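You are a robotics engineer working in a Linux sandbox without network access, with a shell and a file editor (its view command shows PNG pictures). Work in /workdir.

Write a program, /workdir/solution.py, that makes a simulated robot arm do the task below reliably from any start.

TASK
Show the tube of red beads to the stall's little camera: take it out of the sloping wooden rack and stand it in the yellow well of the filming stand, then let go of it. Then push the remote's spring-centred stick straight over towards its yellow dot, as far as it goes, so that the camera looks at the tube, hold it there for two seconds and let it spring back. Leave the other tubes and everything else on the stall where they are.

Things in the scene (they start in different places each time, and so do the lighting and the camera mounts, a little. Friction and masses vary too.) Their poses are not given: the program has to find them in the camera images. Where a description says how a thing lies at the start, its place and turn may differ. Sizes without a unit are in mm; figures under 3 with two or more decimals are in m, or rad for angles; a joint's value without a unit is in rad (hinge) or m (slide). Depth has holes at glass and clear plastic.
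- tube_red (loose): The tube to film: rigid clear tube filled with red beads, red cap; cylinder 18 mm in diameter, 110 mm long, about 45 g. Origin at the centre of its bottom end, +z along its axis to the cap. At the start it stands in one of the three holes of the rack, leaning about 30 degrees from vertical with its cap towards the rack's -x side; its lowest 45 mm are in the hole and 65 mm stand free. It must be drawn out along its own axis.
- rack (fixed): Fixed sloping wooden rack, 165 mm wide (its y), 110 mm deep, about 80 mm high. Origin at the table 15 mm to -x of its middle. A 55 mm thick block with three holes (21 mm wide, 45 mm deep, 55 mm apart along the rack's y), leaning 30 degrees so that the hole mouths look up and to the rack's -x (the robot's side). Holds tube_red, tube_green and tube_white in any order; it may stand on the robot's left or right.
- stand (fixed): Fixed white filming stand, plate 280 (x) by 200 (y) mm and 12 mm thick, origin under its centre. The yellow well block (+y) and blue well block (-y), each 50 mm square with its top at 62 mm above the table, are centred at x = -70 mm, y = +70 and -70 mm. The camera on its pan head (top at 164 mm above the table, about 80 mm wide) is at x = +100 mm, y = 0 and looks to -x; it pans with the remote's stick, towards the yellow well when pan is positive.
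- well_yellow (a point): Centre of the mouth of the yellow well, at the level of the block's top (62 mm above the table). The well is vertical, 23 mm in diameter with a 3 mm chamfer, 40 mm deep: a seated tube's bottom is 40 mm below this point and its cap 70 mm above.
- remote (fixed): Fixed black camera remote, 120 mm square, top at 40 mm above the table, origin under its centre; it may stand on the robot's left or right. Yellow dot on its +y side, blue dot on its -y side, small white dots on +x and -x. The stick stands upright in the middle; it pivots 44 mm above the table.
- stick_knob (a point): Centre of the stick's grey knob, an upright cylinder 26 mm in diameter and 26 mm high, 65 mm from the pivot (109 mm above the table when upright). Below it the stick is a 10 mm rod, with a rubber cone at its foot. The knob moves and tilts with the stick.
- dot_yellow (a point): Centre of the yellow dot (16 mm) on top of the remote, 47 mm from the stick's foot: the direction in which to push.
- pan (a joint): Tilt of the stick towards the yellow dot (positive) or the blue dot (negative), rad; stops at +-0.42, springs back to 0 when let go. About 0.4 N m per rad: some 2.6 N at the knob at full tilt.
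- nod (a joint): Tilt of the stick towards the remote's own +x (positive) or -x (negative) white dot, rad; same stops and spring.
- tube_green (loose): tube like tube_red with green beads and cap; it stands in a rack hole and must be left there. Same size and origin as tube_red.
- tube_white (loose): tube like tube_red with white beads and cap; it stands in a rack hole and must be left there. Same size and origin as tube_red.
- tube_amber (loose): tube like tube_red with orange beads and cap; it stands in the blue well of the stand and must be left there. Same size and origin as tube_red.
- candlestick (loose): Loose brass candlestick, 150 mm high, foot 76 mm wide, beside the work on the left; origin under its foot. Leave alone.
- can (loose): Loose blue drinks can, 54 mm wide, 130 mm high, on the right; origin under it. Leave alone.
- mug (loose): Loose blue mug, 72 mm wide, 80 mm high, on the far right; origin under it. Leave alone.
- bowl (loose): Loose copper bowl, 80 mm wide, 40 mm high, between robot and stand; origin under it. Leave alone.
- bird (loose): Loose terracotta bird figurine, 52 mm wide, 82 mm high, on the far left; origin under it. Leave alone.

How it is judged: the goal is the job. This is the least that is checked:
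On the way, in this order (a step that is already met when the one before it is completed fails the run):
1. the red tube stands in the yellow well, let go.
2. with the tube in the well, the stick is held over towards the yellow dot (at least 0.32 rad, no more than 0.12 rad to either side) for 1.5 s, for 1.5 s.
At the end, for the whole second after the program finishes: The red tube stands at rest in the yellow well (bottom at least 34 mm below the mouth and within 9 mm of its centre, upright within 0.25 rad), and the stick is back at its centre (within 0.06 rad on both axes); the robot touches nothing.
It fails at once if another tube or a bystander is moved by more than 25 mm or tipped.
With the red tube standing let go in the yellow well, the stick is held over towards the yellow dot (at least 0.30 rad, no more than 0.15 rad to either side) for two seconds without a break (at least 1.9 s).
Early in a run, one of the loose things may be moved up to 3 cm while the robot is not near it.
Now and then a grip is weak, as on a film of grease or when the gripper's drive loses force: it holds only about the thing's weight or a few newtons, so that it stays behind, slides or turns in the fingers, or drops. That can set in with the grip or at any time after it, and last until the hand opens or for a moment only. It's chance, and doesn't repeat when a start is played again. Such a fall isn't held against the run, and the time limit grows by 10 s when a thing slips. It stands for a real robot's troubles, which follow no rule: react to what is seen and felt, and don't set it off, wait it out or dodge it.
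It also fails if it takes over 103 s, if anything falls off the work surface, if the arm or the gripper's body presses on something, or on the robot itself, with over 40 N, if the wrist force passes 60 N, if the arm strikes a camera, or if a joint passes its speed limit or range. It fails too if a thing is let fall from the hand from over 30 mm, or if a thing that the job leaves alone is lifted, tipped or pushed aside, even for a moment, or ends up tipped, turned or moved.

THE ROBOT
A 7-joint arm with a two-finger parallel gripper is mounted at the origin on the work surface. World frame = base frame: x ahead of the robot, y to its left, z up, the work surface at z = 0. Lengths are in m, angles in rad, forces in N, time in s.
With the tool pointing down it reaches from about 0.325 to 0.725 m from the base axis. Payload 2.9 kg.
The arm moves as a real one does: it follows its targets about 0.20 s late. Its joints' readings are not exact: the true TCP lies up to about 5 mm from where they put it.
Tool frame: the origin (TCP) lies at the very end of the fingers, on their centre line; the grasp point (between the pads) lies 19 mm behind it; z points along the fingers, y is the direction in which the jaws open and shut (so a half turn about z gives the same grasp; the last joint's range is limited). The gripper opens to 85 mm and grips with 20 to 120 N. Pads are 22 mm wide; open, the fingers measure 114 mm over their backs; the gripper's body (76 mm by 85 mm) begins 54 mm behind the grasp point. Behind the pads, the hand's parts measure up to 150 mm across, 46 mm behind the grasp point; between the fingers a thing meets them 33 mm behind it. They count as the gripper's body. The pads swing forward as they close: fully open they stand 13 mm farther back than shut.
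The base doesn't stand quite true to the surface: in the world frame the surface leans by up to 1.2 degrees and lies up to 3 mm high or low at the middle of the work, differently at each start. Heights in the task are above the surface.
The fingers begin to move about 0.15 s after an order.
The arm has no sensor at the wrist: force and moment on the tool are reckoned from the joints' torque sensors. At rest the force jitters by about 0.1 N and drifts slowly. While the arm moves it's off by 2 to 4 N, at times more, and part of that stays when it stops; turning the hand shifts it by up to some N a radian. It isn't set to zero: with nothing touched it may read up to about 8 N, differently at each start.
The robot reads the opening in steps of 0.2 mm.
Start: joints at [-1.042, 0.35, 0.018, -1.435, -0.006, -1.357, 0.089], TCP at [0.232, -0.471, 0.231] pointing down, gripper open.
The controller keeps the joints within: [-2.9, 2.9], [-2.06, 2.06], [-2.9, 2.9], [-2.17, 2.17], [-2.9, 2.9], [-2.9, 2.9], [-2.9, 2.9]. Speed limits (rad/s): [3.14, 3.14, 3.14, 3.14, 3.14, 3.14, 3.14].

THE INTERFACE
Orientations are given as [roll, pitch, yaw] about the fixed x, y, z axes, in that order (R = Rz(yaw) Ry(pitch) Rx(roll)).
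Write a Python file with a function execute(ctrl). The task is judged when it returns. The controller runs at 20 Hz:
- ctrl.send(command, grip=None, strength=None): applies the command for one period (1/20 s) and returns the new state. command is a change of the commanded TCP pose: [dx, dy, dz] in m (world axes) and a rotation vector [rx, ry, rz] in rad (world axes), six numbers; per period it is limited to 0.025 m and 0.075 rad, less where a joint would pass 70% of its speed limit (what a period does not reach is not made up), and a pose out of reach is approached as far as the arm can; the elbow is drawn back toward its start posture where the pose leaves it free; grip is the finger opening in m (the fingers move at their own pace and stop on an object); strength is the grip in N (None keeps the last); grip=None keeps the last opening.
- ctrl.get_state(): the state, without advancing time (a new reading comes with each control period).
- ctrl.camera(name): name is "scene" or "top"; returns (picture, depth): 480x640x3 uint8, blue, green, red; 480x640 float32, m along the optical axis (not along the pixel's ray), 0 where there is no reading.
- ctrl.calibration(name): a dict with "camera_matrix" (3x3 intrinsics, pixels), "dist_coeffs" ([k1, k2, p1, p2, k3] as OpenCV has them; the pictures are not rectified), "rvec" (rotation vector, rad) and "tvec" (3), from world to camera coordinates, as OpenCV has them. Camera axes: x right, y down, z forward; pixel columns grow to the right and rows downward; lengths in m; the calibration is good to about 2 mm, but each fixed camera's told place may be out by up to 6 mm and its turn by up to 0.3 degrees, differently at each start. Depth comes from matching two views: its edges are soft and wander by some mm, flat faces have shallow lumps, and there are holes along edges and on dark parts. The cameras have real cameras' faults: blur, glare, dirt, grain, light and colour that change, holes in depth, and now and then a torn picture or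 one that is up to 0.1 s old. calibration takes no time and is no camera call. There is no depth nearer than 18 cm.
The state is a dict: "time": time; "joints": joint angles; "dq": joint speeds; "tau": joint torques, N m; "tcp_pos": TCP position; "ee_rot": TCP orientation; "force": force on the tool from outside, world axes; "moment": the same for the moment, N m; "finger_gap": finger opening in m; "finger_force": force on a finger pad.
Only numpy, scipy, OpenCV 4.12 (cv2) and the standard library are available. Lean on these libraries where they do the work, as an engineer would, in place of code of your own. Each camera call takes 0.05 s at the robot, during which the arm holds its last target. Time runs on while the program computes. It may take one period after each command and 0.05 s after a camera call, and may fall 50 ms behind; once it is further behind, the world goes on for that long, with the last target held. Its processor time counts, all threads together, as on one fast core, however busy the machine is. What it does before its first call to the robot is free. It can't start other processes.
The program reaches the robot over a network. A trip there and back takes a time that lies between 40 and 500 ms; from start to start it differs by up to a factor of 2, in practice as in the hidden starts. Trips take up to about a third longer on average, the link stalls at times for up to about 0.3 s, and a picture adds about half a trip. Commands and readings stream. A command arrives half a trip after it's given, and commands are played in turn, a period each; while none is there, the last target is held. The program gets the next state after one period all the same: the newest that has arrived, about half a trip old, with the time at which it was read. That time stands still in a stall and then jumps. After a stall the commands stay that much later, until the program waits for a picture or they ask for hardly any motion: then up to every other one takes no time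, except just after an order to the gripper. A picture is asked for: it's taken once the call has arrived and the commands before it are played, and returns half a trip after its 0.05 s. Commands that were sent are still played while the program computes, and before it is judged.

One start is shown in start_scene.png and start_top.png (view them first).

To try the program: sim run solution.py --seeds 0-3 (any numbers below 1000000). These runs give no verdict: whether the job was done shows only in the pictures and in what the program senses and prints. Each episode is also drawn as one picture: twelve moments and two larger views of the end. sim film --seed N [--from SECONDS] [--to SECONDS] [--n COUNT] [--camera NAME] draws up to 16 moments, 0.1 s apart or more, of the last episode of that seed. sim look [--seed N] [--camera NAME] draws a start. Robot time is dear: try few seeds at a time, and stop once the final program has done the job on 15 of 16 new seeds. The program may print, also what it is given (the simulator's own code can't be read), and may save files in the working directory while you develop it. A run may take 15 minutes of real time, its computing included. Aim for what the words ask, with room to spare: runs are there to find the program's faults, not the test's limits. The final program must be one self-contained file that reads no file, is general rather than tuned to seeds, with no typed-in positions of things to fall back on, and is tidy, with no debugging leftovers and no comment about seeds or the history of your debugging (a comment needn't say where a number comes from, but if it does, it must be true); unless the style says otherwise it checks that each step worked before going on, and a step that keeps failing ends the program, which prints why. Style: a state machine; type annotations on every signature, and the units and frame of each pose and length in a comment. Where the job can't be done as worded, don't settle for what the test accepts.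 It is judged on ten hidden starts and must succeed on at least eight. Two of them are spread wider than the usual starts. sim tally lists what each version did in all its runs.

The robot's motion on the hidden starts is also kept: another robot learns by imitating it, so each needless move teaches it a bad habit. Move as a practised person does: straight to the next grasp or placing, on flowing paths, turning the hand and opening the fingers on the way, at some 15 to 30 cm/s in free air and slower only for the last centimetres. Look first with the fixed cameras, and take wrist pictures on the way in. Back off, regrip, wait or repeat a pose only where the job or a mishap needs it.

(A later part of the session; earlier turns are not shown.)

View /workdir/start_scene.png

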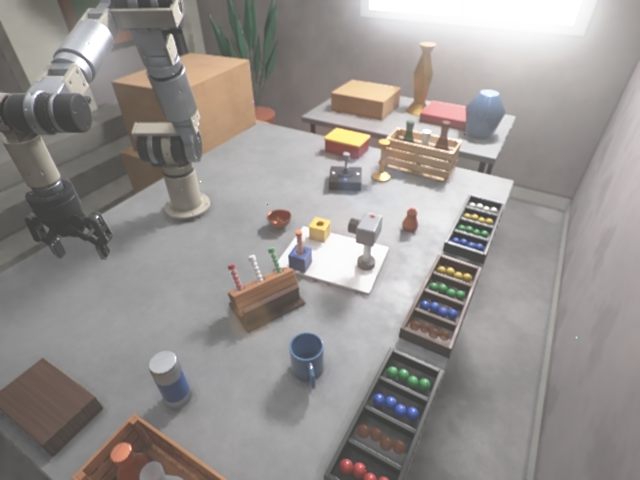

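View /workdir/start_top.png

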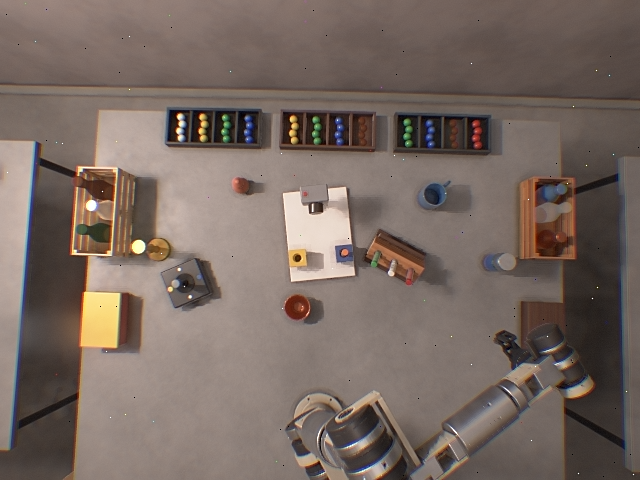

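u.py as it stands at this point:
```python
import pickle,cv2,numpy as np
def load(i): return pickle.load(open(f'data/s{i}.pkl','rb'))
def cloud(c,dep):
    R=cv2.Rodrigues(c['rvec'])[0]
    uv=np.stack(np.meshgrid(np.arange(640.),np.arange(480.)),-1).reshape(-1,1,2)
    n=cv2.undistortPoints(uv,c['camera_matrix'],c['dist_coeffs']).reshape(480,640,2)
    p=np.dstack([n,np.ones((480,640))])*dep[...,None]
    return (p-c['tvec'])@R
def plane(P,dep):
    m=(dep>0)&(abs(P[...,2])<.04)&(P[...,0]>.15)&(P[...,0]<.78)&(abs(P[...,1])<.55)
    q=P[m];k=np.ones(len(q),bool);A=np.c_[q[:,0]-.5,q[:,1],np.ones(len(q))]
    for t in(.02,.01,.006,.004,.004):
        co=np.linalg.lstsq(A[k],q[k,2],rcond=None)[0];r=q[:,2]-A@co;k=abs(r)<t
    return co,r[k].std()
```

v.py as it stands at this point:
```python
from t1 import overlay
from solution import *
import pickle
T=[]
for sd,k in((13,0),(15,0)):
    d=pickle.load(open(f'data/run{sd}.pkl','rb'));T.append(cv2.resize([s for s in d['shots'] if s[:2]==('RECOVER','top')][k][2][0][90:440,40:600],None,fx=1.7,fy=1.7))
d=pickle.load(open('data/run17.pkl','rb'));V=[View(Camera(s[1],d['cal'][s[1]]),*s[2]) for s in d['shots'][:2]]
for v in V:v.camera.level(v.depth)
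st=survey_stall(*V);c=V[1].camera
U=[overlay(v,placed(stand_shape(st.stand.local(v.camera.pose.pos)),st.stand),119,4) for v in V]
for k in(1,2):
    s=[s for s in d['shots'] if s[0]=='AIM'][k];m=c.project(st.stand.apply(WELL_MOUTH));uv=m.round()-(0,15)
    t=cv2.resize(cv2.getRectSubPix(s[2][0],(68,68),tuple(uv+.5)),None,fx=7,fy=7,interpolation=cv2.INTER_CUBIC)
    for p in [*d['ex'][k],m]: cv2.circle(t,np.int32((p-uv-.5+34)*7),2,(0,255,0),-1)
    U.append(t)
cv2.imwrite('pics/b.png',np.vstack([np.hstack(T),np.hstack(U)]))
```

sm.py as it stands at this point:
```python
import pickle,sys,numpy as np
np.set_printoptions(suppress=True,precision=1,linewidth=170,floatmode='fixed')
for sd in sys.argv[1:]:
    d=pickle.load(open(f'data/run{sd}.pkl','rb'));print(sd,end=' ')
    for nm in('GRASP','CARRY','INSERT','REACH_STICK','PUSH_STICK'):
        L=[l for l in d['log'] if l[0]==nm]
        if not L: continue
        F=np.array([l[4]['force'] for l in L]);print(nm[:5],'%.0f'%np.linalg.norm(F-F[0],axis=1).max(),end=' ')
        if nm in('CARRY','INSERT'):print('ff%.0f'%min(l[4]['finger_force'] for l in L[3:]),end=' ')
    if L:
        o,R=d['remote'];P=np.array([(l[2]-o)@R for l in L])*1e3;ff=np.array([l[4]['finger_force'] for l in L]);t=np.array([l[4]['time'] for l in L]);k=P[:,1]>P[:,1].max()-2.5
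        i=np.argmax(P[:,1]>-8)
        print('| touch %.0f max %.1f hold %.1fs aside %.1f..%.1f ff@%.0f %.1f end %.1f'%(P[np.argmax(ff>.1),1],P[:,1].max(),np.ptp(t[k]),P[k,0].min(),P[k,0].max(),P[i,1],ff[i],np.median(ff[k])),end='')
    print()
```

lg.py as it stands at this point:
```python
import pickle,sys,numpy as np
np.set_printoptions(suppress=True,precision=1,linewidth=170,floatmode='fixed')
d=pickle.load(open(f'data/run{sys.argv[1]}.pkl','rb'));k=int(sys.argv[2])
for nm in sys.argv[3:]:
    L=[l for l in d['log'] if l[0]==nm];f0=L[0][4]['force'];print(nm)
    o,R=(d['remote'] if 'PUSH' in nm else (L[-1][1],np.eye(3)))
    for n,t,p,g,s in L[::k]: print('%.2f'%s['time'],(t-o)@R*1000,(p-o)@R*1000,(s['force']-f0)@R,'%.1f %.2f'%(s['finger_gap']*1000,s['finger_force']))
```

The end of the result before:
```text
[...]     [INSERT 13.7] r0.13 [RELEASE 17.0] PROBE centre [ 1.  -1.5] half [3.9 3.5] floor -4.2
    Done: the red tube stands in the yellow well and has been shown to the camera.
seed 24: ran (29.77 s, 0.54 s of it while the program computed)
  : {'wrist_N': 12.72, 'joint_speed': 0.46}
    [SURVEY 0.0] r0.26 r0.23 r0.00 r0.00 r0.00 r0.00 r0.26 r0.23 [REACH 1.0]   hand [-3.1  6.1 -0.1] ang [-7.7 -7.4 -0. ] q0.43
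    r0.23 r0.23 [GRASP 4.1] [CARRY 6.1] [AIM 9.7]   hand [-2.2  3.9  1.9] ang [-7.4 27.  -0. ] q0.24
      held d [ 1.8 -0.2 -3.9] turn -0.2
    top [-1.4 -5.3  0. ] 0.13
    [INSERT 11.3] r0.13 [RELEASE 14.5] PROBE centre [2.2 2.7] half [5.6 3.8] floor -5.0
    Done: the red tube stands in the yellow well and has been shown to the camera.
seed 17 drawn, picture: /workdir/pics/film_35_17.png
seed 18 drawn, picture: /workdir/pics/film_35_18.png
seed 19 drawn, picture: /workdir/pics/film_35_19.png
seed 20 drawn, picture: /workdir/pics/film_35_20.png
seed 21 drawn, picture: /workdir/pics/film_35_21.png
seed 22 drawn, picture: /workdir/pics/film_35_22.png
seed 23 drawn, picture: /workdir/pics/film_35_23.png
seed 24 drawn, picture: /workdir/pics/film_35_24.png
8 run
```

```bash
cd /workdir; cat > v.py <<'E'
from u import *
d=pickle.load(open('data/run21.pkl','rb'));print([(i,)+s[:2] for i,s in enumerate(d['shots'][:13])])
T=[d['shots'][i][2][0] for i in(1,2,9,0,10,11)]
cv2.imwrite('pics/b.png',np.vstack([np.hstack(T[:3]),np.hstack(T[3:])]))
E
python3 v.py; python3 sm.py 17 20 22; python3 lg.py 17 3 INSERT | head -24
```

View /workdir/pics/b.png

```text
[(0, 'SURVEY', 'top'), (1, 'SURVEY', 'scene'), (2, 'REACH', 'scene'), (3, 'RECOVER', 'scene'), (4, 'RECOVER', 'top'), (5, 'RECOVER', 'scene'), (6, 'REACH', 'scene'), (7, 'RECOVER', 'scene'), (8, 'RECOVER', 'top'), (9, 'RECOVER', 'scene'), (10, 'RECOVER', 'top'), (11, 'RECOVER', 'scene'), (12, 'REACH', 'scene')]
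17 GRASP 3 CARRY 7 ff49 INSER 20 ff49 
20 GRASP 2 CARRY 6 ff49 INSER 3 ff49 
22 GRASP 2 CARRY 7 ff16 INSER 3 ff16 
INSERT
12.03 [ 5.2 -1.2 77.2] [ 5.2 -1.5 77.0] [0.0 0.0 0.0] 16.9 48.70
12.22 [ 5.1 -1.3 76.4] [ 5.2 -1.5 77.0] [-0.1 -0.0  0.0] 16.9 48.70
12.36 [ 4.5 -1.8 71.6] [ 5.2 -1.4 77.0] [-0.1  0.1 -0.0] 16.9 48.70
12.51 [ 3.4 -2.6 62.4] [ 5.3 -1.5 75.9] [-0.2  0.3 -0.2] 16.9 48.70
12.67 [ 3.0 -3.0 53.9] [ 3.6 -2.1 69.3] [-0.6 -0.4  0.6] 16.9 48.70
12.79 [ 2.9 -3.0 48.2] [ 1.9 -2.8 62.2] [-1.2 -0.2 -0.1] 16.9 48.70
12.96 [ 2.9 -3.0 45.3] [ 1.5 -3.0 55.1] [-1.1 -0.2 -0.1] 16.9 48.70
13.12 [ 2.9 -3.0 43.5] [ 4.3 -3.2 50.3] [-0.7 -0.8 -0.3] 16.9 48.71
13.26 [ 2.9 -3.0 41.7] [ 4.2 -3.2 47.0] [-0.9 -0.8  0.5] 16.9 48.71
13.38 [ 2.9 -3.0 39.9] [ 3.6 -3.2 44.7] [-0.6 -1.3  0.2] 16.9 48.71
13.55 [ 2.9 -3.0 38.1] [ 3.2 -3.2 42.3] [-1.2 -0.9  0.5] 16.9 48.71
13.70 [ 2.9 -3.0 36.3] [ 3.0 -3.2 40.3] [-1.2 -0.9  0.1] 16.9 48.70
13.86 [ 2.9 -3.0 34.4] [ 3.0 -3.3 39.1] [-1.5 -0.6  6.7] 16.9 49.29
14.01 [ 3.0 -3.3 39.2] [ 2.7 -3.3 39.0] [-0.6 -0.2 13.6] 16.9 50.02
14.17 [ 3.0 -3.3 41.3] [ 2.8 -3.3 38.8] [-0.7  0.2 19.7] 16.9 50.59
14.32 [ 3.0 -3.2 49.9] [ 2.7 -3.3 38.9] [ 0.0  0.3 18.5] 16.9 50.68
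14.47 [ 2.9 -3.1 61.7] [ 2.6 -3.3 39.0] [ 1.1  0.3 10.1] 16.9 50.00
14.61 [ 2.9 -3.0 67.5] [ 0.1 -3.5 43.1] [-1.3 -1.3 -1.3] 16.9 48.83
15.75 [ 3.5 -4.2 67.8] [ 3.5 -4.4 67.8] [-0.7  2.2 -1.4] 16.9 48.78
15.88 [ 3.3 -4.0 67.1] [ 3.5 -4.4 67.8] [-0.8  2.3 -1.3] 16.9 48.78
16.07 [ 2.1 -2.6 62.8] [ 3.5 -4.3 67.9] [-0.8  2.2 -1.3] 16.9 48.78
16.21 [ 0.5 -0.7 54.7] [ 4.4 -4.2 68.3] [-0.4  2.3 -1.0] 16.9 48.77
16.37 [ 0.0 -0.0 47.2] [ 3.4 -3.1 63.2] [ 0.5  2.2 -0.1] 16.9 48.76
```

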